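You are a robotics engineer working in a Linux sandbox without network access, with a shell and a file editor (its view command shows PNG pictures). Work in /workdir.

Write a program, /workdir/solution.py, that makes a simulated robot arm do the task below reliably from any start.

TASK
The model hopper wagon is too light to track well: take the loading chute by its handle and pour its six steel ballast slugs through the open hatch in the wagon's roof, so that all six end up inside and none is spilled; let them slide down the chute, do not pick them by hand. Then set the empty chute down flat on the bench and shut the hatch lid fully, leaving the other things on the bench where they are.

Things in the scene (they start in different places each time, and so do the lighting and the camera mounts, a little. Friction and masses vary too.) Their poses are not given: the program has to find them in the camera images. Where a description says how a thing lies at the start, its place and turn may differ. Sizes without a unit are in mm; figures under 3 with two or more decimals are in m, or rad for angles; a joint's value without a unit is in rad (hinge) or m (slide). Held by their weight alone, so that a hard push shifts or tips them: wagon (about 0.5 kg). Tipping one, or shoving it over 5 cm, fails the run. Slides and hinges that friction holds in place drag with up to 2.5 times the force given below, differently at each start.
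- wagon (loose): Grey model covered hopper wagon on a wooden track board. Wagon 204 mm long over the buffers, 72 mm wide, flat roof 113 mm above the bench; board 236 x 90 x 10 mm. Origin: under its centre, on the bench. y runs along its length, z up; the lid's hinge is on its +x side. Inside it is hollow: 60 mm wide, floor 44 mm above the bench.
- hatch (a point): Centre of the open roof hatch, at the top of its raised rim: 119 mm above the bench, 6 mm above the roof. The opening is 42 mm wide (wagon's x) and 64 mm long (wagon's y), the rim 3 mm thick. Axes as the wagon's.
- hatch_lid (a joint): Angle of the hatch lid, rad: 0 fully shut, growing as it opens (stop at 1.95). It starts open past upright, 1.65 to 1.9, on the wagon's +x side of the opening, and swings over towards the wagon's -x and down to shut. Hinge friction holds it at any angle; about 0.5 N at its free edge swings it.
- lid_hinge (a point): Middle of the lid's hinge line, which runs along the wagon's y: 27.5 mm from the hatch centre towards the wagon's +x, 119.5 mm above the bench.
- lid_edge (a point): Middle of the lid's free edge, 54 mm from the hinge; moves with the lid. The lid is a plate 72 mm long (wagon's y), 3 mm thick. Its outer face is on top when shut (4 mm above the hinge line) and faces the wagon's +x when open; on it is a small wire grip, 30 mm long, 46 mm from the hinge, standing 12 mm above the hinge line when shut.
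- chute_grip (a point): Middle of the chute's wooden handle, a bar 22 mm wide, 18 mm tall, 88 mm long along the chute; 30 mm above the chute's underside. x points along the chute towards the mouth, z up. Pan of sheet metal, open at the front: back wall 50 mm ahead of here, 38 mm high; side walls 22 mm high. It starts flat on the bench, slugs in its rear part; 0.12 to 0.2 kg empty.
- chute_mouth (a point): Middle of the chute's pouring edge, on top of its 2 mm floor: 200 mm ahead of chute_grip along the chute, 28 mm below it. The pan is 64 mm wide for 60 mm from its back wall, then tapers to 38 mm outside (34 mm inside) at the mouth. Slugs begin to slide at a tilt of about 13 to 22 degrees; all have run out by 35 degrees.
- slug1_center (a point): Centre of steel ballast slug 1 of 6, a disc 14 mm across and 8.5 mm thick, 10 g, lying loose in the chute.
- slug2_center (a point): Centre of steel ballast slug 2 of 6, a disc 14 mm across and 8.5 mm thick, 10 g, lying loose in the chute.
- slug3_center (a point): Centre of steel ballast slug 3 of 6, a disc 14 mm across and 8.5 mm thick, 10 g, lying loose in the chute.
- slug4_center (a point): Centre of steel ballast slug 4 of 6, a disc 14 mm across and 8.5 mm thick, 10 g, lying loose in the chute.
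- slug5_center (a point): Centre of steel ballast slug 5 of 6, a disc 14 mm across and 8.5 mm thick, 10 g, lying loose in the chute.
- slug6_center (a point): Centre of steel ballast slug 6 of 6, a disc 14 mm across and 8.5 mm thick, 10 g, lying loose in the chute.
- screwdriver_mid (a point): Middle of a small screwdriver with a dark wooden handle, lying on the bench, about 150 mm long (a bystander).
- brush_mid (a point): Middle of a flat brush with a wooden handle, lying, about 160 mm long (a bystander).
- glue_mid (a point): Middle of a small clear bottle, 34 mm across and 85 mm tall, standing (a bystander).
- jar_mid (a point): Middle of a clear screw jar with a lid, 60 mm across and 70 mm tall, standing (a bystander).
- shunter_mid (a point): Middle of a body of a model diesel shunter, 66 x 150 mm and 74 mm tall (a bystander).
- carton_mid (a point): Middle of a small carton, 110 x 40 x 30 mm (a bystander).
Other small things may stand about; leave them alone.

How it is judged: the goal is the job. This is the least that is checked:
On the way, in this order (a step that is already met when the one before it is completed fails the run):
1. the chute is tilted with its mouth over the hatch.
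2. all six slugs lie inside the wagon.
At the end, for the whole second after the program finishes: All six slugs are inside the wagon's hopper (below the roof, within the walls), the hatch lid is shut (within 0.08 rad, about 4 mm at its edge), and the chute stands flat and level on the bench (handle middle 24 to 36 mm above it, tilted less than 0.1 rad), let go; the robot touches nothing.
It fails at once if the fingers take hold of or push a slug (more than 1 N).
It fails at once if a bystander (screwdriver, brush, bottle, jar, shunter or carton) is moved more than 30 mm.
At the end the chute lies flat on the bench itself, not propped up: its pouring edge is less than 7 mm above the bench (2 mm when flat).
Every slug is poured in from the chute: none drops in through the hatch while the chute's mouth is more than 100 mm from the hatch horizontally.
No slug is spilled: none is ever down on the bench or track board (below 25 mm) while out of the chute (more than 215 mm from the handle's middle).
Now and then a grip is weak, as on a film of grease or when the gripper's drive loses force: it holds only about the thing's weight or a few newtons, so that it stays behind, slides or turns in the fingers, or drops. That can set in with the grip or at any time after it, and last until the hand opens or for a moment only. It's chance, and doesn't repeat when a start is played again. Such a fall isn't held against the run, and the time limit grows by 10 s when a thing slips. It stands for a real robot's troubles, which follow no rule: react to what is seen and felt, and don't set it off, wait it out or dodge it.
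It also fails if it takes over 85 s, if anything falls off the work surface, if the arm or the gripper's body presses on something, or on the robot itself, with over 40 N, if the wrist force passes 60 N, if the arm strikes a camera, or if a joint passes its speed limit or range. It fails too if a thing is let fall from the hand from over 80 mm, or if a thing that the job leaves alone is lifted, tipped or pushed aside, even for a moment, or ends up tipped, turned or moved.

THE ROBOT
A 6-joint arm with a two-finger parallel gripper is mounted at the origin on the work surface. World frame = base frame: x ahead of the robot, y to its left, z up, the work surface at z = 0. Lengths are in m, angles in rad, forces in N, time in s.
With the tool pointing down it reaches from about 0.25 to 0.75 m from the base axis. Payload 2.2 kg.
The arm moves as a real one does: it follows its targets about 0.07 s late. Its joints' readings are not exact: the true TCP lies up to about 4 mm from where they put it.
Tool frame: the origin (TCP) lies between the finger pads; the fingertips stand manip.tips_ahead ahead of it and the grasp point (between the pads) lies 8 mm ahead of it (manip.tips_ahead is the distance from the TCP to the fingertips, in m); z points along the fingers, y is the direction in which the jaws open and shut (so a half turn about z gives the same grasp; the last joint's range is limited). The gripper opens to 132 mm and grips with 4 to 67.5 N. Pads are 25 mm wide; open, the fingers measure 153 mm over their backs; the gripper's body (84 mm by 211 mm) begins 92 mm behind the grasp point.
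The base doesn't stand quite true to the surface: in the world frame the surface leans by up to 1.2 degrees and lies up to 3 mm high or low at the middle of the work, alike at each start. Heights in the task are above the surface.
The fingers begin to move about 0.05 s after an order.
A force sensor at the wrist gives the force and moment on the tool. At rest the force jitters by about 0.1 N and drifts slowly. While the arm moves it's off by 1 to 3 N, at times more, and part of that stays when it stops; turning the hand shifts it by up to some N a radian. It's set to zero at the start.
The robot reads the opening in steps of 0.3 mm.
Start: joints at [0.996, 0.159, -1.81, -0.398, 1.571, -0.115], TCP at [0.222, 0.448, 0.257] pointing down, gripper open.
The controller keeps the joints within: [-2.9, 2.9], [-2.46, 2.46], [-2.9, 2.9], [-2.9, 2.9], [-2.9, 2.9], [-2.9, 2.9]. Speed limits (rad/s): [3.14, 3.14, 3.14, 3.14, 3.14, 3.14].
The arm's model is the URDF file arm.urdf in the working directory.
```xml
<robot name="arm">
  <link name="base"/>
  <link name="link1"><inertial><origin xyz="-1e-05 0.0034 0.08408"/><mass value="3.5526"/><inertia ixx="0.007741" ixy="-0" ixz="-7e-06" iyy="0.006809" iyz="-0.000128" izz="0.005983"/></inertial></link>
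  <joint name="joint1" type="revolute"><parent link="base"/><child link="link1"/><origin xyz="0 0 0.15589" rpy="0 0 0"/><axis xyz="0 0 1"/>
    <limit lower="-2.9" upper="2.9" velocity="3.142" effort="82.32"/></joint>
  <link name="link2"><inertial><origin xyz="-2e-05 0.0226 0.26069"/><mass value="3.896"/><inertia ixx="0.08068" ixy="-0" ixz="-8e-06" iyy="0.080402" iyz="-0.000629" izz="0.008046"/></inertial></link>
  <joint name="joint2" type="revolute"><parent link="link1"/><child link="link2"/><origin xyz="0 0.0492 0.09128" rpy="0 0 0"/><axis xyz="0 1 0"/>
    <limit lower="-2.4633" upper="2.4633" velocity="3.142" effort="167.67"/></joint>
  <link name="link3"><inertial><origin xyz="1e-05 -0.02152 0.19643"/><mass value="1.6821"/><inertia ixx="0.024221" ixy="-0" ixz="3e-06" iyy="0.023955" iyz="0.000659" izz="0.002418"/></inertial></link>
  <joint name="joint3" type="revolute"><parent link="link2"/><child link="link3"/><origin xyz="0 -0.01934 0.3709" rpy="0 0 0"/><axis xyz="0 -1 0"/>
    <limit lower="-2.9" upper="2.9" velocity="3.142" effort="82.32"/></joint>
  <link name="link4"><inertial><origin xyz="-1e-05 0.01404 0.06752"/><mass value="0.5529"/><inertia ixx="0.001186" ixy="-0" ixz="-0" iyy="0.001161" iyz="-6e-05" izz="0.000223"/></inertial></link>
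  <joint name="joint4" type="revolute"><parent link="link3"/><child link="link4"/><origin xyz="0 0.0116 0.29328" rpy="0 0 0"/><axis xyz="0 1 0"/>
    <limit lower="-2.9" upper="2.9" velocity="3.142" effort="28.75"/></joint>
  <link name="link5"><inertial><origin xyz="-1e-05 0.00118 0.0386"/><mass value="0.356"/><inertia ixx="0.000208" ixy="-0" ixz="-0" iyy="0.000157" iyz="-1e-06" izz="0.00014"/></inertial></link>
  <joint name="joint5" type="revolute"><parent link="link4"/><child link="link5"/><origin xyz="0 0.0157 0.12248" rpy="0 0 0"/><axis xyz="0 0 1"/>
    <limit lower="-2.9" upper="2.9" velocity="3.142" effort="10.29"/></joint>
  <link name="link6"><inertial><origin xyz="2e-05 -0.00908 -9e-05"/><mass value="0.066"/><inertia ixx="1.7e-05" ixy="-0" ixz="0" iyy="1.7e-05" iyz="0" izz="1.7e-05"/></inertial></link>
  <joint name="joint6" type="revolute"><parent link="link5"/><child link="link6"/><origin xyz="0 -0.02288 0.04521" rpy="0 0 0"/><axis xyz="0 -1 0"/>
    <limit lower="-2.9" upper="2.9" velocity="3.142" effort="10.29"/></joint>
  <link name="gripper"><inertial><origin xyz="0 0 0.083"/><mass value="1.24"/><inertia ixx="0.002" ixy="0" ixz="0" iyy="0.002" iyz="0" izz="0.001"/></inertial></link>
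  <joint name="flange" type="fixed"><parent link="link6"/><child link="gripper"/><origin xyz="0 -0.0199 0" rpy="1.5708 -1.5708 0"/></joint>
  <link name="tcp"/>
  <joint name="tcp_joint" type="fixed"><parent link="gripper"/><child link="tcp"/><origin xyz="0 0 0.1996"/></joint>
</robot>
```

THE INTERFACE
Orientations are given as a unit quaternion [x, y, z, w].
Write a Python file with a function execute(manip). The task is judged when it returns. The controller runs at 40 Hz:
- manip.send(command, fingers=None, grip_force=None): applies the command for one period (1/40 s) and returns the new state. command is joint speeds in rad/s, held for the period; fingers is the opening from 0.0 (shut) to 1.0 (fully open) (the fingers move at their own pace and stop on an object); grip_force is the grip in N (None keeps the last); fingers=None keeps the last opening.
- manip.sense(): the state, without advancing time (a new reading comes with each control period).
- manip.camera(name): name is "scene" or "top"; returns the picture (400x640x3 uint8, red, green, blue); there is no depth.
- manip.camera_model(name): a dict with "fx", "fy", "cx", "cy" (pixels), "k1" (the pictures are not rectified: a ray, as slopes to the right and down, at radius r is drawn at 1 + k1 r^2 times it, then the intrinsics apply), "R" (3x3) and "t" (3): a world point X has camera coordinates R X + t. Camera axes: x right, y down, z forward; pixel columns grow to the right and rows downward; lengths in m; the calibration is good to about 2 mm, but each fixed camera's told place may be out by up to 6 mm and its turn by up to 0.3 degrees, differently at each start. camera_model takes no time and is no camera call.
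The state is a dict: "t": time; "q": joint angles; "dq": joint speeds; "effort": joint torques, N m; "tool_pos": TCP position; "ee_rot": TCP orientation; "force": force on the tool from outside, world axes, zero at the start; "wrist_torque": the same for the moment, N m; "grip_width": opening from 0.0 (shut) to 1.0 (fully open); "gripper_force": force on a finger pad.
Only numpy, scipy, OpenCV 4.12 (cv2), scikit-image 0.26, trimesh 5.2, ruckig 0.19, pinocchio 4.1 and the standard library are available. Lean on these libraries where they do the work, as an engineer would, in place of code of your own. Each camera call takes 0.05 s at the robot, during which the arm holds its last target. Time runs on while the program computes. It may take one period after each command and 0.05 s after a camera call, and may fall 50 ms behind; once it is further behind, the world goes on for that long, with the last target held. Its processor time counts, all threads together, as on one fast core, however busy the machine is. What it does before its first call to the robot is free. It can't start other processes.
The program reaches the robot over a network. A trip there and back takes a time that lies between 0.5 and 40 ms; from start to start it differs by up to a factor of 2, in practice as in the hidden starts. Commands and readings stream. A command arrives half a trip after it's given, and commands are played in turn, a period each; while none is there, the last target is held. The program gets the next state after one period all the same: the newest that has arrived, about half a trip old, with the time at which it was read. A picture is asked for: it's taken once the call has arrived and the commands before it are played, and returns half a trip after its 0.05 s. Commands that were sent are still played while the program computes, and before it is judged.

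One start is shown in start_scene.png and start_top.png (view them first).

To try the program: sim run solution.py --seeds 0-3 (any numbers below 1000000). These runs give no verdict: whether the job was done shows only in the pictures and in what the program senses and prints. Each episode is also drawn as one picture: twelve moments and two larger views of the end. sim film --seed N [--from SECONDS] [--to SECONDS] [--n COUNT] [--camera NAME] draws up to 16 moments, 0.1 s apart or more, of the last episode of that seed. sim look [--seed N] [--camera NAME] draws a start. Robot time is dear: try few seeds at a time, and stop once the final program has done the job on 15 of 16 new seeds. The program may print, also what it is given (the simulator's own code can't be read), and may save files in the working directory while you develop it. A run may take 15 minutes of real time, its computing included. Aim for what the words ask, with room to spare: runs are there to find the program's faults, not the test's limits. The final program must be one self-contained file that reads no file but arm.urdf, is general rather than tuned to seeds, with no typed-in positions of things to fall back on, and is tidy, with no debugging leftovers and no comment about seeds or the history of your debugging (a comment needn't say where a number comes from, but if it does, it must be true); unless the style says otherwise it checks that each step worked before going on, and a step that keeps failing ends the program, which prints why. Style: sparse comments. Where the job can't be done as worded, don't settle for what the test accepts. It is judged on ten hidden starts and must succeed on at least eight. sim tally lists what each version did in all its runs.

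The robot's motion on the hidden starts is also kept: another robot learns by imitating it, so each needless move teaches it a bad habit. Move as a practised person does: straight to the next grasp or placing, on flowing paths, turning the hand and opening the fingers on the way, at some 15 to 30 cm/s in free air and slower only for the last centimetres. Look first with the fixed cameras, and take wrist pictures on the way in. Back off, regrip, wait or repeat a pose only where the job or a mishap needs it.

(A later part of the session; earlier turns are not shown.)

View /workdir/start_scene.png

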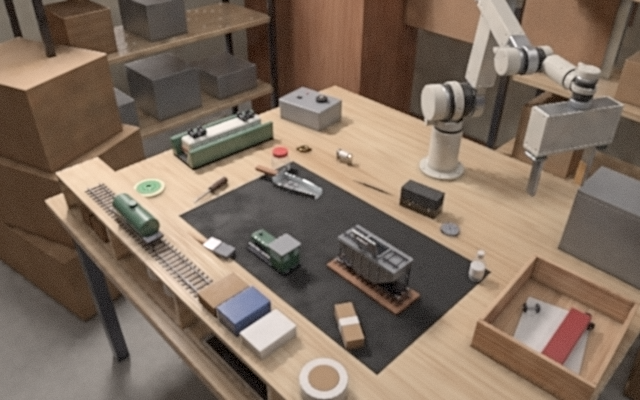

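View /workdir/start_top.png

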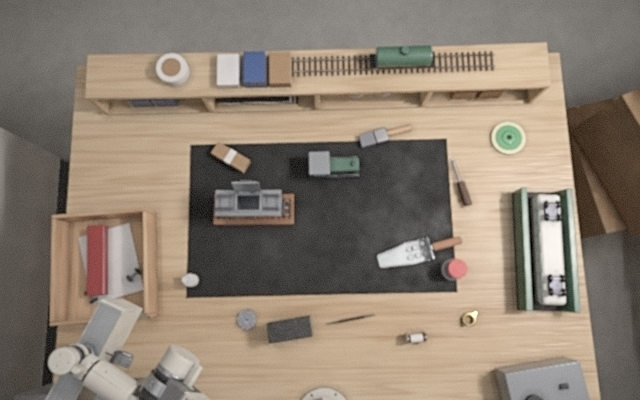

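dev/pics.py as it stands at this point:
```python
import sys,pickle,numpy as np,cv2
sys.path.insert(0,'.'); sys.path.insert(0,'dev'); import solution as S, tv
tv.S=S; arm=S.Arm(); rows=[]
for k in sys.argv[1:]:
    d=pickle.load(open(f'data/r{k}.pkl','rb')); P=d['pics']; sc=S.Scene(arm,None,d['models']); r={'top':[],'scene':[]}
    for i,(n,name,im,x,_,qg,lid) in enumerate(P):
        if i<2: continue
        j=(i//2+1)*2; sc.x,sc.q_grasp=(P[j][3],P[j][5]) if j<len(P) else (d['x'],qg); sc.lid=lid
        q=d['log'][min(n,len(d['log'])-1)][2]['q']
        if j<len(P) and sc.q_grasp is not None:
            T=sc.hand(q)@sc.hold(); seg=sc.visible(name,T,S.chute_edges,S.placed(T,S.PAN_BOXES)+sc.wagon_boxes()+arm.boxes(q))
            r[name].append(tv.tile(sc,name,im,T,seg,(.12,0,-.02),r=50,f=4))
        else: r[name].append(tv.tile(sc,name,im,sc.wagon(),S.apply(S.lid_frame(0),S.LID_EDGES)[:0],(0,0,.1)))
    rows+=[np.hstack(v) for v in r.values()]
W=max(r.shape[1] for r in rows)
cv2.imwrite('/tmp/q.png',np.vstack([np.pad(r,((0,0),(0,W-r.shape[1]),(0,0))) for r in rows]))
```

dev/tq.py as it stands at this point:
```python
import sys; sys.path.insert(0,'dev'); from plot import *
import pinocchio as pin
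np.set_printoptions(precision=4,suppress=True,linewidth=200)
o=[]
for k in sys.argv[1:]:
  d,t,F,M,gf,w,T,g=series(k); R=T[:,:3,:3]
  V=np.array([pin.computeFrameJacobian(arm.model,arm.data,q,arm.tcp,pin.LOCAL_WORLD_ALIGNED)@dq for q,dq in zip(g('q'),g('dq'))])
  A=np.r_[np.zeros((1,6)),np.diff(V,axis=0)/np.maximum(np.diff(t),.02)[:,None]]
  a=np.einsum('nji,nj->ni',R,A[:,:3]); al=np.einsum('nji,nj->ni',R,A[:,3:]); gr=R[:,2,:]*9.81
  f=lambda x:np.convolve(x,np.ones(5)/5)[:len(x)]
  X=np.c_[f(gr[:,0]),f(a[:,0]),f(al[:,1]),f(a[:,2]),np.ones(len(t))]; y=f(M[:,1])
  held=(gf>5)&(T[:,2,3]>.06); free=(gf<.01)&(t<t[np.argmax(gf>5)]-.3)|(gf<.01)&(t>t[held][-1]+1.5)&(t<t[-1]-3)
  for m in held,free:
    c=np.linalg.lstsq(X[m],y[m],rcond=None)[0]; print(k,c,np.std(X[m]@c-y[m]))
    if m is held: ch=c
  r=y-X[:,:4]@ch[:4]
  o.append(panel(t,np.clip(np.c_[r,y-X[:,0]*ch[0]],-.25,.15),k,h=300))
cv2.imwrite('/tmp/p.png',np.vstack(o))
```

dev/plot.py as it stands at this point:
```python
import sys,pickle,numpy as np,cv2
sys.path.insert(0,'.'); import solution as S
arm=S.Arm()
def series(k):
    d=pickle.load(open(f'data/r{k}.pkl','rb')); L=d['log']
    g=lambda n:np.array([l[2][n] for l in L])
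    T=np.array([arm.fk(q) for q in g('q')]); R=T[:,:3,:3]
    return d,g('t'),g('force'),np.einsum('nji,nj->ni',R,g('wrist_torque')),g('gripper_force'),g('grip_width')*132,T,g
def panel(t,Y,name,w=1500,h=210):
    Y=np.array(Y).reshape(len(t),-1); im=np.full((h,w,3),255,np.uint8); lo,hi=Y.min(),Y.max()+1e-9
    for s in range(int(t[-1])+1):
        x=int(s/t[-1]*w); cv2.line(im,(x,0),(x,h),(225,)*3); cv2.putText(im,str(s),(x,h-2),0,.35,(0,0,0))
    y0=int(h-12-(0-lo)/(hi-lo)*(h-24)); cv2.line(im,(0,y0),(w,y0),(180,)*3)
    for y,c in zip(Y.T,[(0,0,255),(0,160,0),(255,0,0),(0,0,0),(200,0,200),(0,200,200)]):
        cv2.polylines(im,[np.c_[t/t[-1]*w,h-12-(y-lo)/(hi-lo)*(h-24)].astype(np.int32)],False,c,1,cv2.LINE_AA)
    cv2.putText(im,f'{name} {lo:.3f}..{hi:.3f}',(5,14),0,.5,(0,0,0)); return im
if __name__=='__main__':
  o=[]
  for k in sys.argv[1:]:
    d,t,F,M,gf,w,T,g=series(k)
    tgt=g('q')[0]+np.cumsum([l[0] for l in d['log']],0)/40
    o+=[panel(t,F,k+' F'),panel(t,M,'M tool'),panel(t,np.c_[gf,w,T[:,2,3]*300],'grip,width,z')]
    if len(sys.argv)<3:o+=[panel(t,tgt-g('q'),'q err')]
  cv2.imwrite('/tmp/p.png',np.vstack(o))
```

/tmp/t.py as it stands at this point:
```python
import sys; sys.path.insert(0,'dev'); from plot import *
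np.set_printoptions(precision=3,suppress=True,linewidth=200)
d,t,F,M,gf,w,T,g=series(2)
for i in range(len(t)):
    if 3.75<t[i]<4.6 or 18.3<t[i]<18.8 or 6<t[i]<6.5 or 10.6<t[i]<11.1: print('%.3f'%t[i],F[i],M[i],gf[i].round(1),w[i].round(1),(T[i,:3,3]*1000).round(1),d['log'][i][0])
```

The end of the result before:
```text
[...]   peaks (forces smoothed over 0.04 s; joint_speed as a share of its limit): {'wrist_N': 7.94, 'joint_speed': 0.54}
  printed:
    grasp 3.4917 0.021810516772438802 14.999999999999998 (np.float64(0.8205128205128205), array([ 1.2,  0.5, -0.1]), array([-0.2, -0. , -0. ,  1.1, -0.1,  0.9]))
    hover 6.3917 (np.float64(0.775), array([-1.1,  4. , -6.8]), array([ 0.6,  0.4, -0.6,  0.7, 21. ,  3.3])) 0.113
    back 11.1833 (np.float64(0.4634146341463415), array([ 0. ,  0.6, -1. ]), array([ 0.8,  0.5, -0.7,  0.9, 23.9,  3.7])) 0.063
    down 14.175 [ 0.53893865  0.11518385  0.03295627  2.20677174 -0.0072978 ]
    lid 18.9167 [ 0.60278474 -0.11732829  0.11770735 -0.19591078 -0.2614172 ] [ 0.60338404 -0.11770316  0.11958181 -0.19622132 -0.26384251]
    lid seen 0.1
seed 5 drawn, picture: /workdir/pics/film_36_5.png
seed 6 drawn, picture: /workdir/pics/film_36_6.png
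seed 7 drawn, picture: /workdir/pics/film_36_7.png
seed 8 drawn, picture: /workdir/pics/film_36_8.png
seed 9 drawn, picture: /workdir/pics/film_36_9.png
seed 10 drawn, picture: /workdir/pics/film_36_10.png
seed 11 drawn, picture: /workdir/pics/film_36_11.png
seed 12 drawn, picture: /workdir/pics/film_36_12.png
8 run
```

```bash
cd /workdir; python dev/pics.py 7 9 10 12; python dev/tq.py 6 7 9 10 12
```

View /tmp/q.png

View /tmp/p.png

```text
6 [-0.1643 -0.1582  0.0092  0.0154 -0.1358] 0.016714776559514075
6 [-0.1275 -0.094  -0.0003 -0.0052 -0.0002] 0.0038468794727741524
7 [-0.1675 -0.1561  0.0066  0.0175 -0.1218] 0.014736757909855087
7 [-0.1256 -0.1171  0.009  -0.0016  0.    ] 0.004424934730683804
9 [-0.1588 -0.1431  0.0081 -0.0234  0.1386] 0.026870368351124652
9 [-0.1206 -0.1208  0.0147  0.0006  0.0038] 0.004551966115090256
10 [-0.1667 -0.172   0.0093 -0.0167 -0.0496] 0.17895178037387957
10 [-0.1182 -0.101   0.0062 -0.0031  0.0009] 0.004779083130783829
12 [-0.1605 -0.1175  0.006   0.0173 -0.0974] 0.020201172492693084
12 [-0.1145 -0.1197  0.0113 -0.0058 -0.0012] 0.007422999484583711
```

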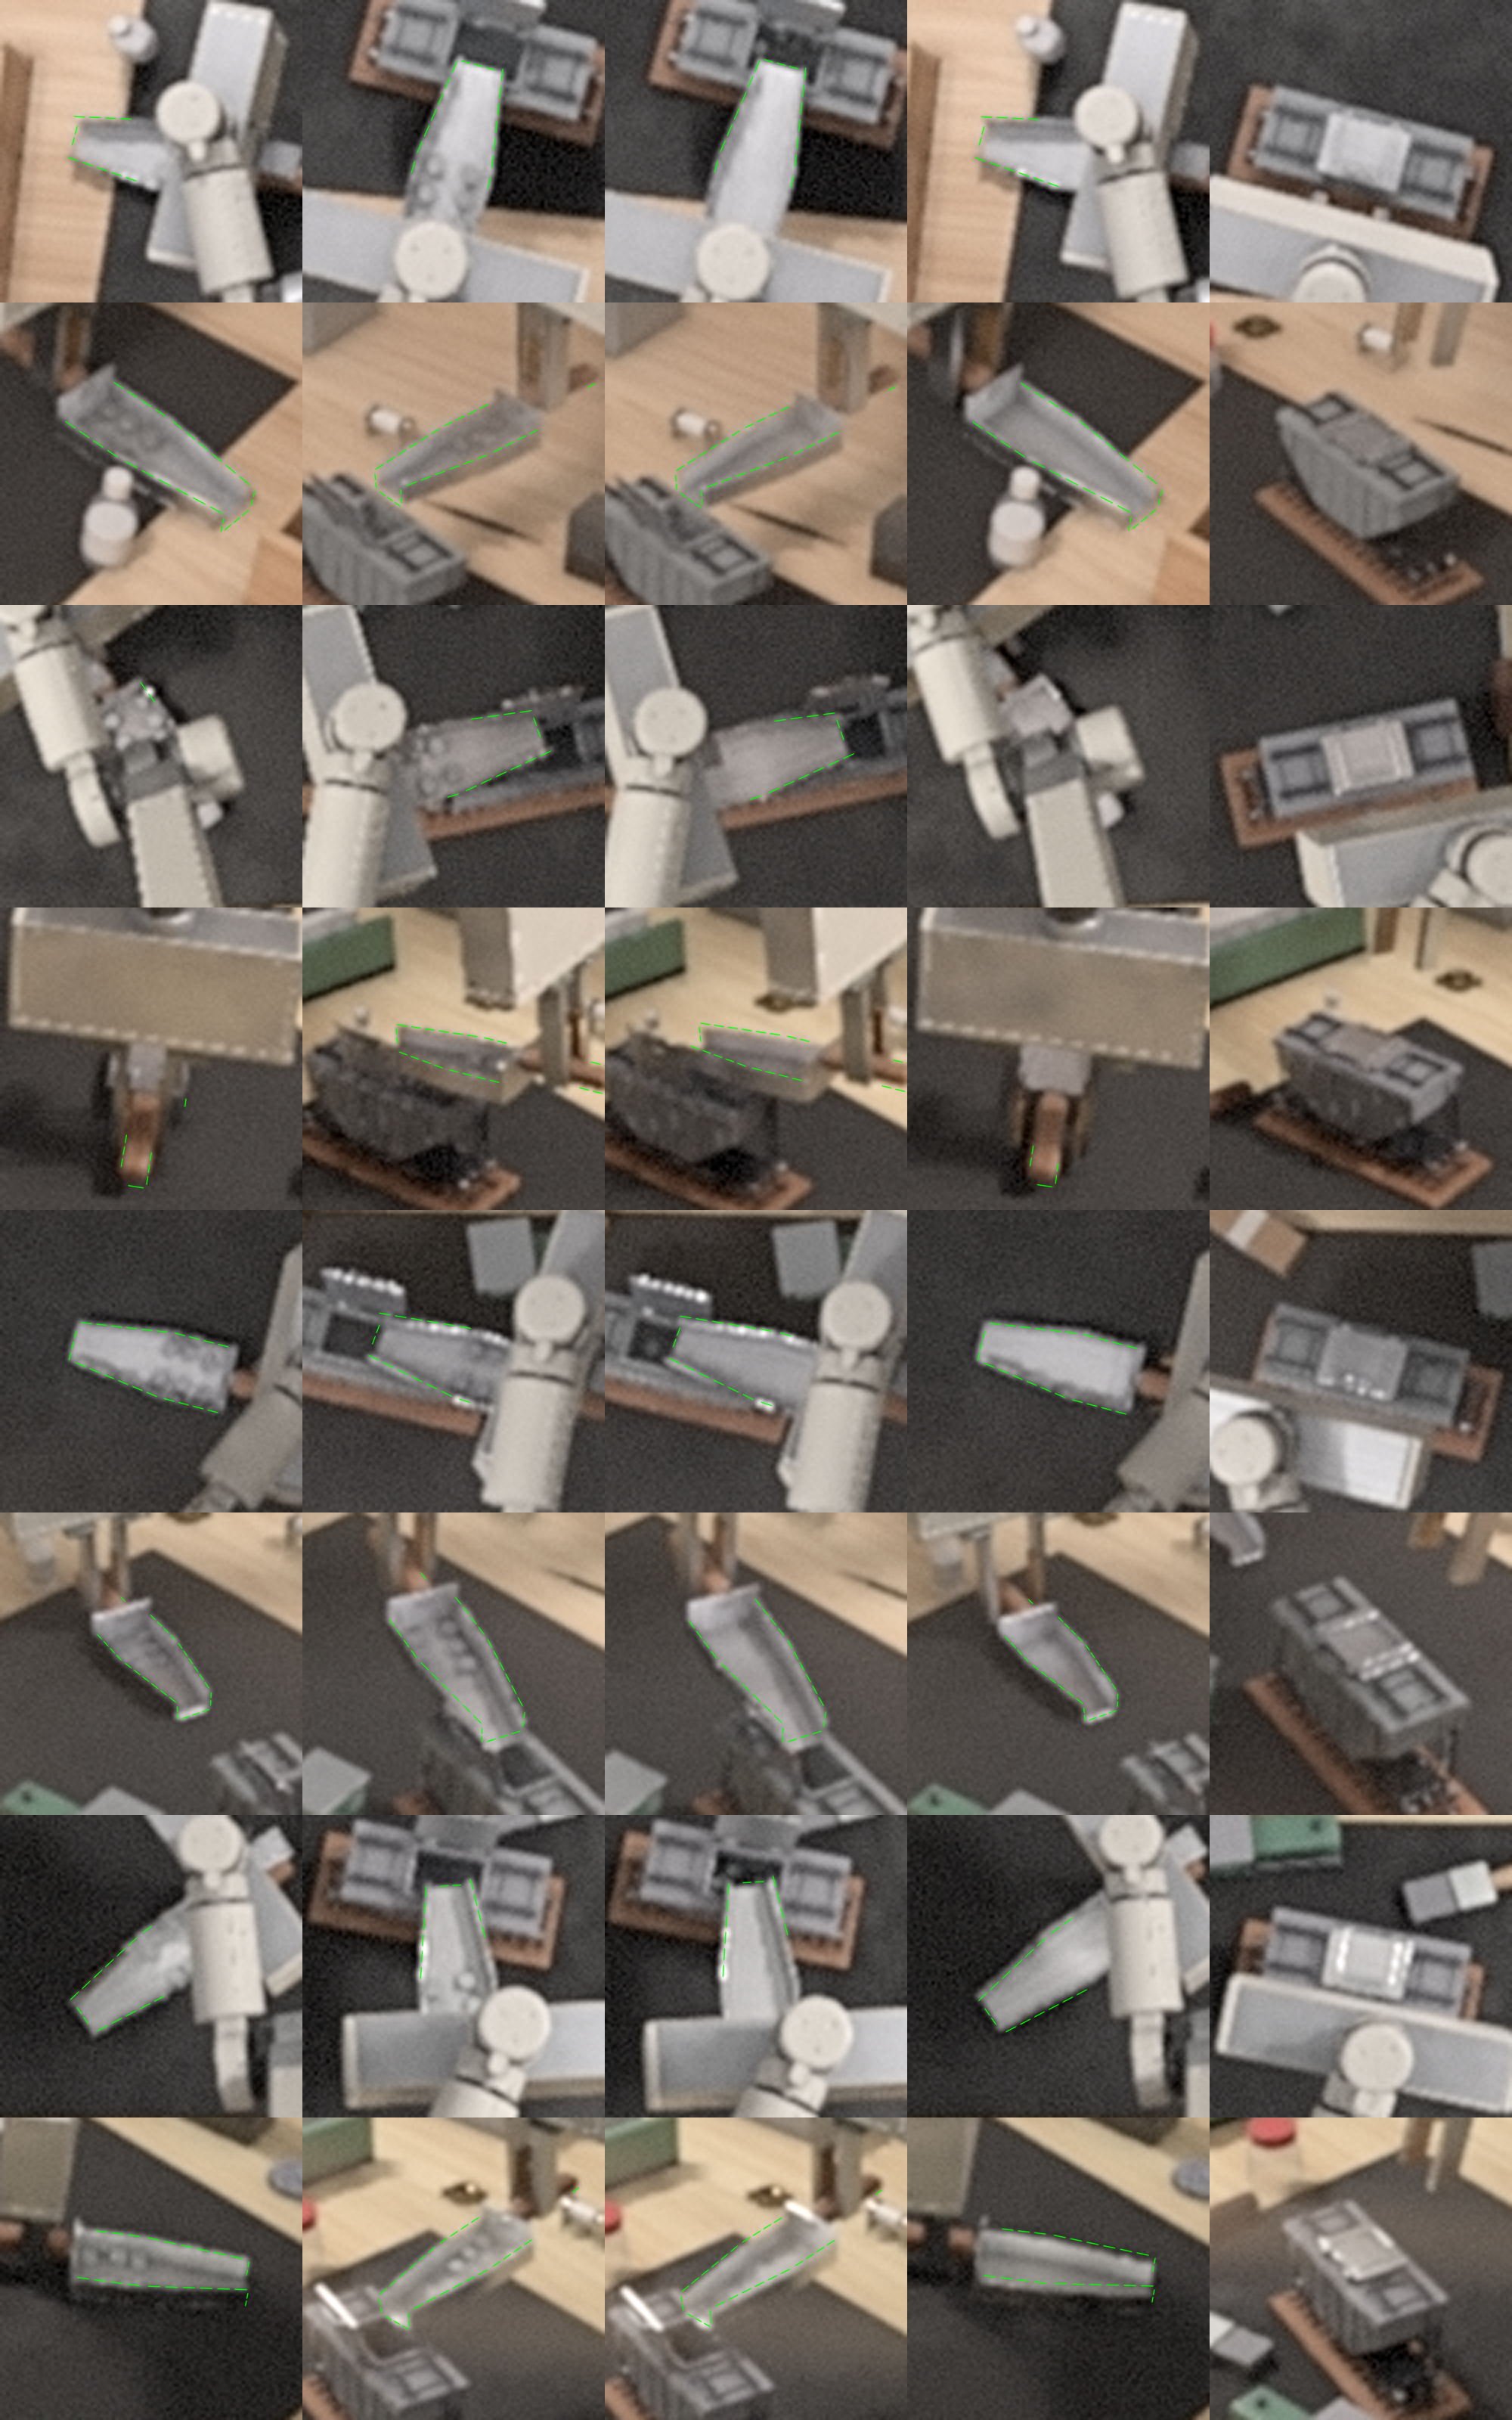

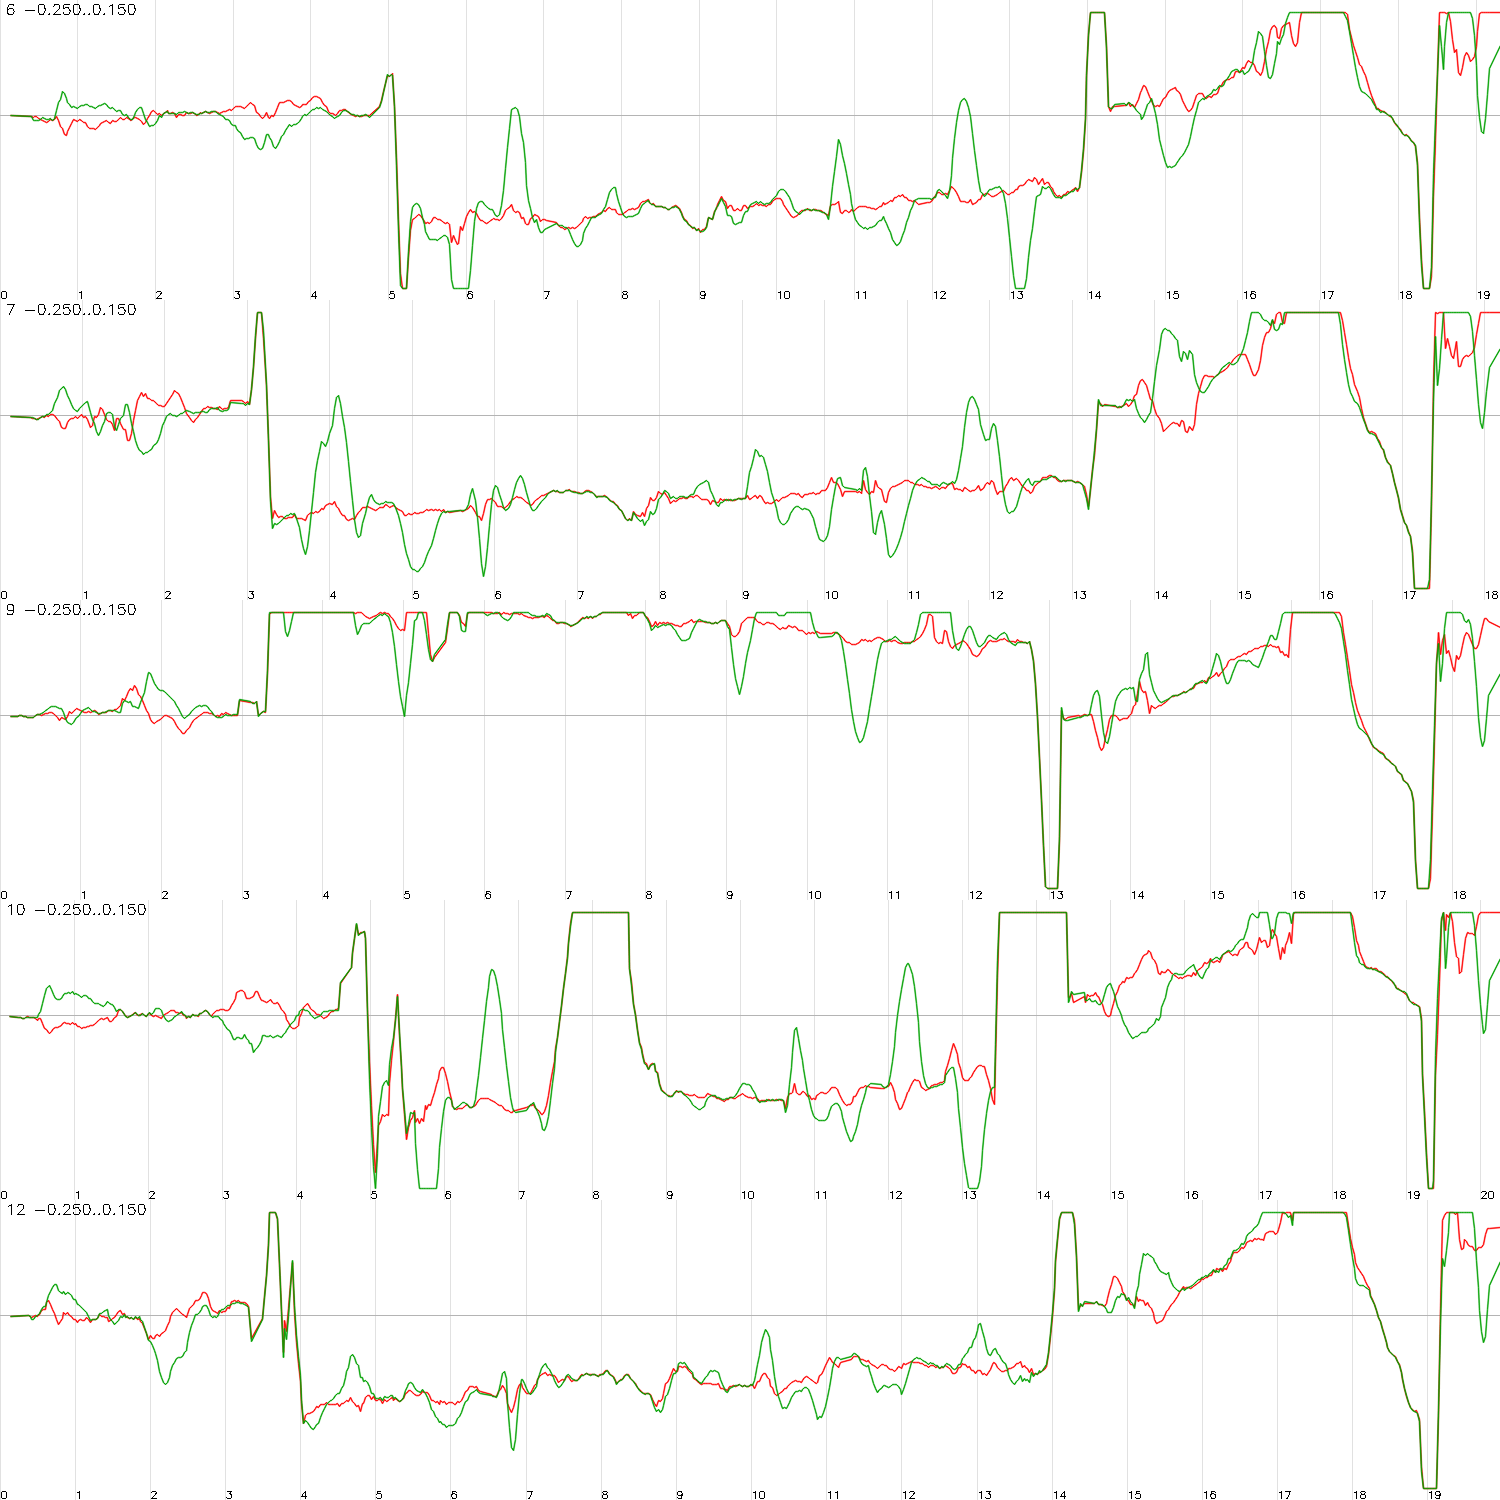

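```bash
cd /workdir; cat > /tmp/t.py <<'E'
import sys; sys.path.insert(0,'dev'); from plot import *
np.set_printoptions(precision=3,suppress=True,linewidth=200)
for k,a,b in((10,4.5,5.9),(12,3.3,4.3),(7,2.8,3.6)):
  d,t,F,M,gf,w,T,g=series(k); print(k)
  for i in range(len(t)):
    if a<t[i]<b: print('%.3f'%t[i],F[i],M[i],gf[i].round(1),w[i].round(1),(T[i,:3,3]*1000).round(1),np.degrees(np.arcsin(T[i,2,0])).round(2))
for k in range(5,13):
  d=series(k)[0]; print(k,d['pics'][2][3][:18]*1000,'\n ',d['x'][:18]*1000,(d['x']-d['pics'][2][3])[18:26]*1000)
E
python /tmp/t.py
```

```text
10
4.525 [-0.106 -0.144  0.069] [0.012 0.012 0.016] 0.0 40.7 [ 464.5 -302.2   40.9] -0.07
4.550 [-0.151 -0.275  0.025] [0.018 0.013 0.006] 0.0 34.2 [ 464.5 -302.2   40.8] -0.07
4.575 [-0.486 -0.521  0.155] [0.019 0.013 0.015] 0.0 27.7 [ 464.5 -302.2   40.8] -0.07
4.600 [-0.566  0.26   0.889] [ 0.375  0.208 -0.022] 54.4 21.8 [ 464.5 -302.2   40.8] -0.07
4.742 [-1.168  0.233  1.726] [ 0.196  0.113 -0.023] 60.0 21.5 [ 464.5 -302.3   40.7] -0.07
4.767 [-1.268  0.236  1.911] [ 0.211  0.117 -0.019] 60.0 21.5 [ 464.5 -302.3   40.7] -0.07
4.792 [-1.448  0.36   2.301] [ 0.242  0.118 -0.024] 60.0 21.5 [ 464.5 -302.3   40.7] -0.07
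4.817 [-1.38   0.267  2.417] [ 0.248  0.122 -0.021] 60.0 21.5 [ 464.5 -302.3   40.7] -0.07
4.842 [-1.455  0.236  2.296] [ 0.253  0.122 -0.023] 60.0 21.5 [ 464.5 -302.3   40.7] -0.07
4.867 [-1.464  0.285  2.33 ] [ 0.247  0.123 -0.033] 60.0 21.5 [ 464.5 -302.3   40.7] -0.07
4.892 [-1.398  0.122  2.221] [ 0.258  0.125 -0.023] 60.0 21.5 [ 464.5 -302.3   40.7] -0.07
4.917 [-1.436  0.326  2.462] [ 0.248  0.123 -0.028] 60.0 21.5 [ 464.5 -302.3   40.7] -0.07
4.942 [-1.238  0.232  2.383] [ 0.198  0.075 -0.003] 60.0 21.5 [ 464.5 -302.3   40.7] -0.07
4.967 [ 0.295 -2.564  3.198] [-0.25  -0.418  0.055] 60.0 21.5 [ 464.5 -302.2   40.7] -0.05
4.992 [-0.397 -2.224  2.664] [-0.274 -0.366  0.068] 60.0 21.5 [ 464.4 -301.8   40.7] 0.04
5.017 [ 0.334 -1.192  0.619] [-0.27  -0.226  0.056] 60.0 21.5 [ 464.1 -301.    40.7] 0.19
5.042 [-0.065 -1.444 -1.471] [-0.096 -0.17   0.038] 60.0 21.5 [ 463.6 -300.1   40.7] 0.36
5.067 [-0.092 -0.712 -3.223] [ 0.051 -0.133  0.012] 60.0 21.5 [ 463.1 -299.2   40.8] 0.52
5.092 [-0.296 -0.213 -3.15 ] [ 0.046 -0.153  0.006] 60.0 21.5 [ 462.6 -298.5   41.2] 0.66
5.117 [-1.253  0.005 -3.63 ] [ 0.075 -0.125  0.01 ] 60.0 21.5 [ 462.4 -297.9   41.9] 0.78
5.142 [-1.537 -0.34  -2.912] [ 0.068 -0.131  0.006] 60.0 21.5 [ 462.6 -297.6   43. ] 0.87
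5.167 [-0.832  0.441 -2.706] [ 0.025 -0.078  0.019] 60.0 21.5 [ 462.9 -297.5   44.2] 0.95
5.192 [-0.911  0.535 -3.39 ] [ 0.015 -0.12   0.017] 60.0 21.5 [ 463.3 -297.7   45.7] 0.99
5.217 [-0.158 -0.154 -2.304] [ 0.002 -0.148  0.008] 60.0 21.5 [ 463.8 -298.1   47.3] 1.04
5.242 [-0.258 -0.121 -1.978] [-0.016 -0.173  0.012] 60.0 21.5 [ 464.2 -298.5   48.8] 1.08
5.267 [-0.062 -0.137 -1.689] [-0.023  0.014  0.027] 55.9 21.5 [ 464.5 -298.9   50.3] 1.14
5.292 [ 0.213 -0.261 -1.732] [-0.029  0.029  0.013] 50.1 21.8 [ 464.8 -299.2   51.9] 1.21
5.317 [ 0.828 -0.81  -2.8  ] [-0.026 -0.049 -0.004] 48.3 21.8 [ 464.9 -299.5   53.6] 1.26
5.342 [ 0.479 -0.316 -2.977] [-0.023 -0.033  0.005] 47.7 21.8 [ 464.7 -299.7   55.7] 1.33
5.367 [ 0.325  0.011 -4.266] [-0.005 -0.008  0.017] 47.5 21.8 [ 464.6 -299.9   58.4] 1.39
5.392 [ 0.306 -0.33  -5.32 ] [ 0.036 -0.246  0.007] 60.0 21.5 [ 464.3 -300.1   61.8] 1.42
5.417 [ 0.652 -0.212 -5.91 ] [ 0.018 -0.237 -0.01 ] 60.0 21.5 [ 464.2 -300.1   66. ] 1.45
5.442 [-0.05  -0.931 -5.386] [ 0.036 -0.2    0.005] 60.0 21.5 [ 464.1 -300.2   71.1] 1.47
5.467 [-0.486 -1.012 -4.021] [ 0.033 -0.192  0.01 ] 60.0 21.5 [ 464.1 -300.3   77. ] 1.47
5.492 [ 0.034  0.508 -4.34 ] [ 0.036 -0.186  0.005] 60.0 21.5 [ 464.3 -300.5   83.6] 1.46
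5.517 [ 0.119  0.623 -2.948] [ 0.027 -0.181 -0.001] 60.0 21.5 [ 464.5 -300.6   90.6] 1.42
5.542 [-0.047 -0.191 -3.133] [-0.002 -0.149  0.031] 60.0 21.5 [ 464.8 -300.8   97.8] 1.39
5.567 [-0.272  0.034 -1.945] [-0.011 -0.203  0.007] 60.0 21.5 [ 465.  -301.   105.1] 1.35
5.592 [-0.051  0.453 -1.039] [-0.019 -0.178 -0.005] 60.0 21.5 [ 465.1 -301.1  112.2] 1.31
5.617 [-1.518 -1.247 -2.035] [ 0.061 -0.407  0.02 ] 60.0 21.5 [ 465.2 -301.   119.2] 1.28
5.642 [-0.482 -0.526 -1.767] [ 0.03  -0.369  0.006] 60.0 21.5 [ 465.5 -300.2  126.1] 1.25
5.667 [-0.73  -1.665 -2.259] [ 0.056 -0.426  0.008] 60.0 21.5 [ 466.  -298.7  132.9] 1.24
5.692 [-0.89  -1.865 -1.929] [ 0.044 -0.363  0.016] 60.0 21.5 [ 466.8 -296.4  139.6] 1.21
5.717 [-0.806 -2.397 -2.112] [ 0.068 -0.388  0.022] 60.0 21.5 [ 467.9 -293.4  146.2] 1.14
5.742 [-0.892 -1.583 -2.97 ] [ 0.059 -0.384  0.016] 60.0 21.5 [ 469.2 -289.6  152.8] 1.06
5.767 [-1.047 -1.371 -2.685] [ 0.056 -0.371  0.008] 60.0 21.5 [ 470.9 -285.2  159.3] 0.97
5.792 [-1.092 -2.143 -3.156] [ 0.068 -0.342  0.007] 60.0 21.5 [ 472.9 -280.1  165.8] 0.87
5.817 [-0.965 -2.273 -2.294] [ 0.068 -0.309  0.007] 60.0 21.5 [ 475.2 -274.3  172.2] 0.76
5.842 [-0.41  -1.847 -1.611] [ 0.08  -0.269 -0.007] 60.0 21.5 [ 477.8 -268.2  178.3] 0.62
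5.867 [ 0.206 -0.565 -1.29 ] [ 0.052 -0.232  0.008] 60.0 21.5 [ 480.7 -261.5  183.9] 0.48
5.892 [-0.084 -0.057 -0.349] [ 0.044 -0.205  0.011] 60.0 21.5 [ 483.8 -254.6  188.8] 0.33
12
3.325 [-0.077 -0.87   0.396] [ 0.107 -0.059  0.002] 0.1 27.7 [532.9 126.5  40.9] -0.09
3.350 [-2.038 -3.222 -0.426] [ 0.648 -0.153  0.01 ] 58.1 22.1 [532.9 126.5  40.8] -0.09
3.492 [-0.516  0.806  1.43 ] [-0.021  0.17   0.041] 58.2 21.8 [532.9 126.6  40.9] -0.08
3.517 [-0.512  0.448  1.632] [-0.016  0.17   0.042] 58.2 21.8 [532.9 126.6  40.9] -0.08
3.542 [-0.365  0.563  1.863] [-0.011  0.165  0.037] 58.2 21.8 [532.9 126.6  40.9] -0.08
3.567 [-0.321  0.594  1.923] [-0.026  0.169  0.043] 58.2 21.8 [532.9 126.6  40.9] -0.08
3.592 [-0.446  0.615  2.067] [-0.011  0.156  0.044] 58.2 21.8 [532.9 126.6  40.9] -0.08
3.617 [-0.34   0.754  1.745] [-0.019  0.153  0.04 ] 58.2 21.8 [532.9 126.6  40.9] -0.08
3.642 [-0.346  0.553  1.748] [-0.012  0.164  0.043] 58.2 21.8 [532.9 126.6  40.8] -0.08
3.667 [-0.357  0.524  1.888] [-0.009  0.141  0.054] 58.2 21.8 [532.9 126.6  40.9] -0.08
3.692 [-0.366  0.09   1.918] [0.082 0.103 0.015] 58.2 21.8 [533.  126.6  40.9] -0.06
3.717 [1.83  0.625 2.436] [-0.362 -0.175  0.051] 58.2 21.8 [532.9 126.6  40.8] -0.0
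3.742 [ 1.298 -0.141  1.673] [-0.323 -0.2    0.062] 58.2 21.8 [532.6 126.4  40.8] 0.09
3.767 [ 0.201 -0.366 -0.124] [-0.237 -0.176  0.047] 58.2 21.8 [531.9 126.3  40.8] 0.23
3.792 [-1.537  2.341 -2.136] [-0.662  0.334  0.355] 45.0 21.5 [531.  126.1  40.8] 0.4
3.817 [-1.517 -0.191 -1.18 ] [0.032 0.01  0.029] 19.0 21.8 [530.3 126.1  41.2] 0.55
3.842 [-0.668  0.332 -2.217] [-0.094 -0.025  0.071] 12.2 21.8 [529.7 125.9  41.8] 0.67
3.867 [-0.053  0.379 -1.397] [-0.035 -0.014  0.032] 10.5 21.8 [529.3 125.8  42.6] 0.78
3.892 [-0.571  0.191 -1.873] [-0.086  0.003  0.052] 9.9 21.8 [529.1 125.8  43.6] 0.87
3.917 [-0.849  0.691 -1.417] [-0.011 -0.005  0.02 ] 9.7 21.8 [529.1 125.8  44.8] 0.95
3.942 [-0.987  0.508 -2.573] [ 0.012 -0.222  0.011] 60.0 21.5 [529.3 125.8  46. ] 1.0
3.967 [-0.225 -0.232 -2.052] [ 0.017 -0.183  0.006] 60.0 21.5 [529.7 125.8  47.4] 1.04
3.992 [ 0.144  0.725 -1.511] [-0.019 -0.164  0.019] 60.0 21.5 [530.1 125.8  48.7] 1.1
4.017 [-0.034  0.629 -1.628] [-0.022 -0.18   0.014] 60.0 21.5 [530.5 125.9  50.1] 1.15
4.042 [-0.382  0.688 -2.11 ] [-0.019 -0.187  0.019] 60.0 21.5 [530.8 125.9  51.6] 1.21
4.067 [-0.215  0.941 -2.651] [-0.023 -0.202  0.011] 60.0 21.5 [531.  125.9  53.3] 1.28
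4.092 [-0.743  0.858 -3.17 ] [-0.031 -0.206  0.005] 60.0 21.5 [531.2 125.9  55.4] 1.34
4.117 [-0.263  0.023 -3.515] [-0.022 -0.196  0.002] 60.0 21.5 [531.2 125.9  58.1] 1.4
4.142 [-0.517  0.884 -4.301] [ 0.004 -0.208  0.014] 60.0 21.5 [531.2 125.9  61.6] 1.44
4.167 [-0.871  0.469 -4.041] [ 0.017 -0.206  0.015] 60.0 21.5 [531.1 125.8  65.9] 1.48
4.192 [-0.816  0.393 -4.032] [ 0.031 -0.188 -0.004] 60.0 21.5 [531.2 125.8  71. ] 1.49
4.217 [-1.125  0.868 -3.714] [ 0.024 -0.196  0.013] 60.0 21.5 [531.3 125.8  76.9] 1.49
4.242 [-0.701  1.689 -3.237] [ 0.026 -0.19   0.007] 60.0 21.5 [531.5 125.8  83.5] 1.47
4.267 [-1.108  1.062 -2.78 ] [ 0.015 -0.165  0.002] 60.0 21.5 [531.7 125.9  90.5] 1.44
4.292 [-1.094  0.574 -1.964] [-0.023 -0.164  0.001] 60.0 21.5 [532.1 125.9  97.7] 1.4
7
2.925 [-0.38   0.402  1.248] [ 0.049 -0.008 -0.012] 60.0 21.5 [485.3 251.1  41.5] 0.08
2.950 [-0.413  0.702  1.505] [ 0.042  0.001 -0.018] 60.0 21.5 [485.3 251.1  41.5] 0.08
2.975 [-0.352  0.669  1.293] [ 0.024  0.    -0.015] 60.0 21.5 [485.3 251.1  41.5] 0.08
3.000 [-0.027  0.481  1.269] [ 0.01   0.026 -0.01 ] 60.0 21.5 [485.3 251.1  41.5] 0.08
3.025 [0.273 0.764 1.182] [-0.055  0.047 -0.016] 60.0 21.5 [485.3 251.1  41.5] 0.08
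3.050 [0.564 0.912 1.066] [-0.134  0.103 -0.001] 60.0 21.5 [485.3 251.1  41.5] 0.08
3.075 [0.918 1.037 1.024] [-0.222  0.164  0.024] 60.0 21.5 [485.3 251.1  41.5] 0.08
3.100 [0.868 1.459 1.65 ] [-0.25   0.226  0.045] 60.0 21.5 [485.3 251.1  41.5] 0.08
3.125 [1.467 1.218 2.547] [-0.376  0.256  0.05 ] 60.0 21.5 [485.2 251.   41.5] 0.11
3.150 [2.112 1.278 2.258] [-0.461  0.274  0.052] 60.0 21.5 [485.2 250.9  41.5] 0.15
3.175 [ 1.252  0.874 -0.722] [-0.174  0.037  0.01 ] 60.0 21.5 [485.  250.8  41.5] 0.19
3.200 [ 0.029 -0.033 -3.056] [ 0.035 -0.198  0.   ] 60.0 21.5 [484.7 250.6  41.7] 0.23
3.225 [-0.214 -0.131 -2.438] [ 0.021 -0.171 -0.004] 60.0 21.5 [484.5 250.4  42.2] 0.3
3.250 [-0.29  -0.359 -3.076] [ 0.017 -0.158  0.007] 60.0 21.5 [484.3 250.4  43. ] 0.38
3.275 [ 0.318 -0.558 -2.856] [ 0.026 -0.178  0.004] 60.0 21.5 [484.2 250.3  43.9] 0.47
3.300 [-0.18  -0.31  -2.355] [ 0.034 -0.168  0.002] 60.0 21.5 [484.2 250.3  45. ] 0.55
3.325 [-0.266 -0.011 -2.451] [ 0.019 -0.176  0.003] 60.0 21.5 [484.2 250.3  46.2] 0.65
3.350 [-0.138 -0.173 -2.399] [ 0.017 -0.188  0.003] 60.0 21.5 [484.3 250.4  47.5] 0.75
3.375 [-0.014 -0.24  -1.53 ] [ 0.015 -0.17   0.005] 60.0 21.5 [484.5 250.5  48.8] 0.85
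3.400 [-0.478 -0.201 -1.659] [ 0.008 -0.176  0.005] 60.0 21.5 [484.7 250.5  50.1] 0.95
3.425 [-0.359  0.297 -1.568] [ 0.004 -0.164 -0.002] 60.0 21.5 [484.8 250.6  51.4] 1.05
3.450 [ 0.079  0.091 -1.767] [ 0.003 -0.178 -0.001] 60.0 21.5 [484.9 250.6  52.6] 1.14
3.475 [-0.085  0.171 -3.167] [-0.003 -0.184 -0.002] 60.0 21.5 [484.9 250.6  54. ] 1.22
3.500 [-0.014  0.171 -3.291] [-0.015 -0.184 -0.   ] 60.0 21.5 [484.8 250.6  55.6] 1.29
3.525 [ 0.267  0.444 -3.176] [-0.027 -0.173  0.004] 60.0 21.5 [484.5 250.4  57.7] 1.34
3.550 [ 0.06   1.032 -4.04 ] [-0.027 -0.184  0.001] 60.0 21.5 [484.1 250.2  60.3] 1.37
3.575 [-0.078  1.546 -4.55 ] [-0.054 -0.177  0.014] 60.0 21.5 [483.4 249.9  63.7] 1.38
5 [-0.976  0.142 -0.028  0.285 -0.852  1.134 -0.813 -1.061 -0.128 -0.091 -1.635 -0.733  0.     0.     0.     0.     0.     0.   ] 
  [-0.978  0.575  0.431  0.212 -0.974  1.623 -0.862 -0.933  0.003  0.157 -1.332 -1.011 -0.377  0.157 -0.182  0.107  0.026  0.507] [ 0.62  -0.2    0.056  0.462  0.474 -0.187 -0.124  0.116]
6 [ 0.77   1.67  -1.461  0.541  0.144 -1.126 -0.816  1.896 -1.019 -1.248 -0.958  2.27   0.     0.     0.     0.     0.     0.   ] 
  [ 1.145  1.411 -1.727  0.552  0.408 -1.186 -1.277  1.608 -1.211 -1.264 -1.261  1.644  0.02   0.277  0.087 -0.078 -0.155 -0.217] [-0.233  0.734 -0.119 -0.355 -0.326  0.692  0.171 -0.364]
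7 [ 1.433  0.588  0.726  0.481  1.748  0.178  0.938 -0.063 -1.845  0.403  0.802 -0.366  0.     0.     0.     0.     0.     0.   ] 
  [ 0.428  1.219  0.487  0.349  0.64   0.973  2.207  0.529 -2.683  0.029  1.997 -1.116  0.485 -0.341 -0.766  0.599  0.655 -0.129] [ 1.093 -2.636  0.317  0.272  0.825 -3.412 -0.323  0.521]
8 [ 0.709  1.584  1.271 -0.016 -0.003 -0.504 -0.277  0.752 -1.357 -1.162 -0.186  1.084  0.     0.     0.     0.     0.     0.   ] 
  [ 0.817  1.172 -0.621  0.174  0.369  0.519 -0.75   1.251 -1.35  -0.944 -0.596  1.103 -0.777 -0.161  0.646 -0.319 -0.333  0.391] [-0.969  0.358 -0.087  0.615 -0.788  1.404  0.22   0.964]
9 [ 2.18   0.19   2.086  1.074  0.59   1.369  1.792 -0.8   -2.37   0.364  1.027 -0.781  0.     0.     0.     0.     0.     0.   ] 
  [-0.662 -2.9    3.241  3.505 -2.254  1.656  2.488  1.449 -3.995 -2.078  0.713 -1.659  2.087  0.072  0.614 -0.19   1.103 -0.526] [-6.852 -6.737  0.429 -0.653 -7.211 -6.811 -0.563 -0.534]
10 [ 1.476  0.94   1.745  0.839  1.41   0.275  0.678  1.184 -0.896 -2.002  0.015  0.506  0.     0.     0.     0.     0.     0.   ] 
  [ 2.582  0.615  3.201  0.881  1.643  1.261 -1.84   2.323 -0.32  -0.814  0.881  1.94  -3.462  1.875 -1.924  0.578 -1.345  0.58 ] [-0.61   1.592  0.203  1.667 -0.163  0.856 -0.555  1.726]
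11 [ 0.275  1.438  0.514 -1.371 -0.472 -0.643 -0.928  0.363 -1.062  0.234 -1.389  1.958  0.     0.     0.     0.     0.     0.   ] 
  [ 1.603  2.543 -0.213 -1.621 -0.008 -2.004 -1.079 -0.463 -0.063  0.766 -1.432  2.392  0.107 -0.467 -0.928  0.581  0.337  0.815] [ 1.649  2.069  0.037 -0.663  1.296  2.055  0.009 -1.249]
12 [ 0.187  1.611  1.539  0.921 -0.052 -0.576 -0.782  1.51  -0.099 -0.312 -0.833  1.213  0.     0.     0.     0.     0.     0.   ] 
  [-1.303  0.261  2.365  2.304 -1.086 -0.402 -0.837  2.537  1.262 -1.776 -1.075 -0.685  0.965  0.937 -3.004  1.733  0.441 -0.806] [-3.347 -3.025  0.368 -0.505 -3.682 -2.606 -0.572 -1.088]
```

```bash
cd /workdir; cat > /tmp/t.py <<'E'
import sys; sys.path.insert(0,'dev'); from plot import *
np.set_printoptions(precision=3,suppress=True,linewidth=200)
def lumps(sc,name,im,T,bl):
    xs,ys=np.arange(58,195,2),np.arange(-12,13,2)
    p=S.apply(T,np.stack(np.meshgrid(xs,ys,[-24],indexing='ij'),-1)[:,:,0]/1000)
    seen=~S.hidden(p.reshape(-1,3),sc.cameras[name].eye,bl).reshape(p.shape[:2])
    g=S.sample(im,sc.pixels(name,p)).mean(2); g=cv2.GaussianBlur(g,(0,0),1)
    r=np.abs(g[3:-3]-(g[:-6]+g[6:])/2); ok=seen[3:-3]&seen[:-6]&seen[6:]
    return (np.sort(r[ok])[-6:].mean() if ok.sum()>30 else 0),ok.mean(),np.hstack([g*(.5+.5*seen)])
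o=[]
for k in (2,4,5,6,7,8,9,10,11,12):
  d,t,F,M,gf,w,T,g=series(k); P=d['pics']; j=S.Job.__new__(S.Job); j.arm=arm; sc=j.scene=S.Scene(arm,None,d['models']); sc.x=d['x']; sc.q_grasp=P[-1][5]; sc.lid=P[-1][6]
  L=[l[2] for l in d['log']]; a=P[2][0]; D=[]
  for i in range(a,len(L)): j.history=L[:i+1]; D.append(j.droop(5))
  D=np.r_[np.zeros(a),D]; h=P[4][0]; b=P[8 if k in(2,4) else 6][0]; e=np.where(gf>30)[0][-1]
  j.history=L[:np.argmax(gf>0.05)-1]; base=j.droop(5)
  z=T[:,2,3]-T[a,2,3]; m=np.arange(len(t))
  c=(m>a)&(m<h)&(z>.006); r=(m>b)&(m<e)&(z>.03)
  print(k,'base %.3f carry %.3f..%.3f  pour %.3f..%.3f return %.3f..%.3f gf min %.1f'%(base,D[c].min(),D[c].max(),D[h:b].min(),D[h:b].max(),D[r].min(),D[r].max(),gf[a:e].min()),end=' ')
  row=[]
  for n in (4,8 if k in(2,4) else 6):
    for p in P[n:n+2]:
      q=L[p[0]]['q']; C=sc.hand(q)@sc.hold(); v,f,gg=lumps(sc,p[1],p[2].astype(np.float32),C,S.placed(C,S.PAN_BOXES)+sc.wagon_boxes()+arm.boxes(q)); print('%5.1f(%.1f)'%(v,f),end=' '); row.append(gg)
  print(); o.append(np.pad(np.hstack(row),((0,0),(0,3))))
cv2.imwrite('/tmp/z.png',cv2.resize(np.vstack([np.hstack(o[:5]),np.hstack(o[5:])]),None,fx=6,fy=6).astype(np.uint8))
E
python /tmp/t.py
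```

View /tmp/z.png

```text
2 base -0.008 carry 0.090..0.171  pour 0.076..0.156 return 0.066..0.114 gf min 59.6   3.6(0.6)  22.1(1.0)   3.0(0.6)   7.7(1.0) 
4 base -0.000 carry 0.103..0.179  pour 0.049..0.143 return 0.075..0.114 gf min 59.2   8.9(0.5)  16.3(0.8)  16.6(0.5)  18.2(0.8) 
5 base -0.019 carry 0.113..0.172  pour 0.008..0.138 return 0.074..0.109 gf min 60.0   4.8(0.5)  10.6(0.5)   4.1(0.5)   5.3(0.5) 
6 base -0.001 carry 0.107..0.191  pour 0.073..0.161 return 0.090..0.131 gf min 59.9   4.8(0.6)  16.8(0.9)   2.0(0.5)  11.4(0.9) 
7 base -0.010 carry 0.110..0.175  pour 0.056..0.147 return 0.079..0.117 gf min 60.0  19.8(0.8)  14.4(0.8)   5.4(0.8)   8.4(0.8) 
8 base 0.013 carry 0.099..0.159  pour 0.084..0.154 return 0.073..0.100 gf min 59.6  10.1(0.8)  22.6(0.8)   4.5(0.8)  13.7(0.8) 
9 base -0.001 carry 0.078..0.282  pour 0.102..0.193 return 0.065..0.122 gf min 59.7   3.4(0.3)   9.9(0.6)   3.6(0.4)  19.7(0.6) 
10 base -0.008 carry -0.036..0.176  pour -0.667..0.136 return 0.075..0.109 gf min 47.5  11.1(0.7)  13.8(1.0)   6.2(0.7)   5.1(1.0) 
11 base -0.008 carry 0.104..0.162  pour 0.081..0.145 return 0.070..0.131 gf min 59.7  14.9(0.8)  52.8(0.8)   5.9(0.8)  15.5(0.8) 
12 base -0.018 carry 0.077..0.159  pour 0.056..0.132 return 0.055..0.089 gf min 9.7   4.3(0.5)  20.4(0.8)  14.5(0.6)   9.6(0.8)
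```

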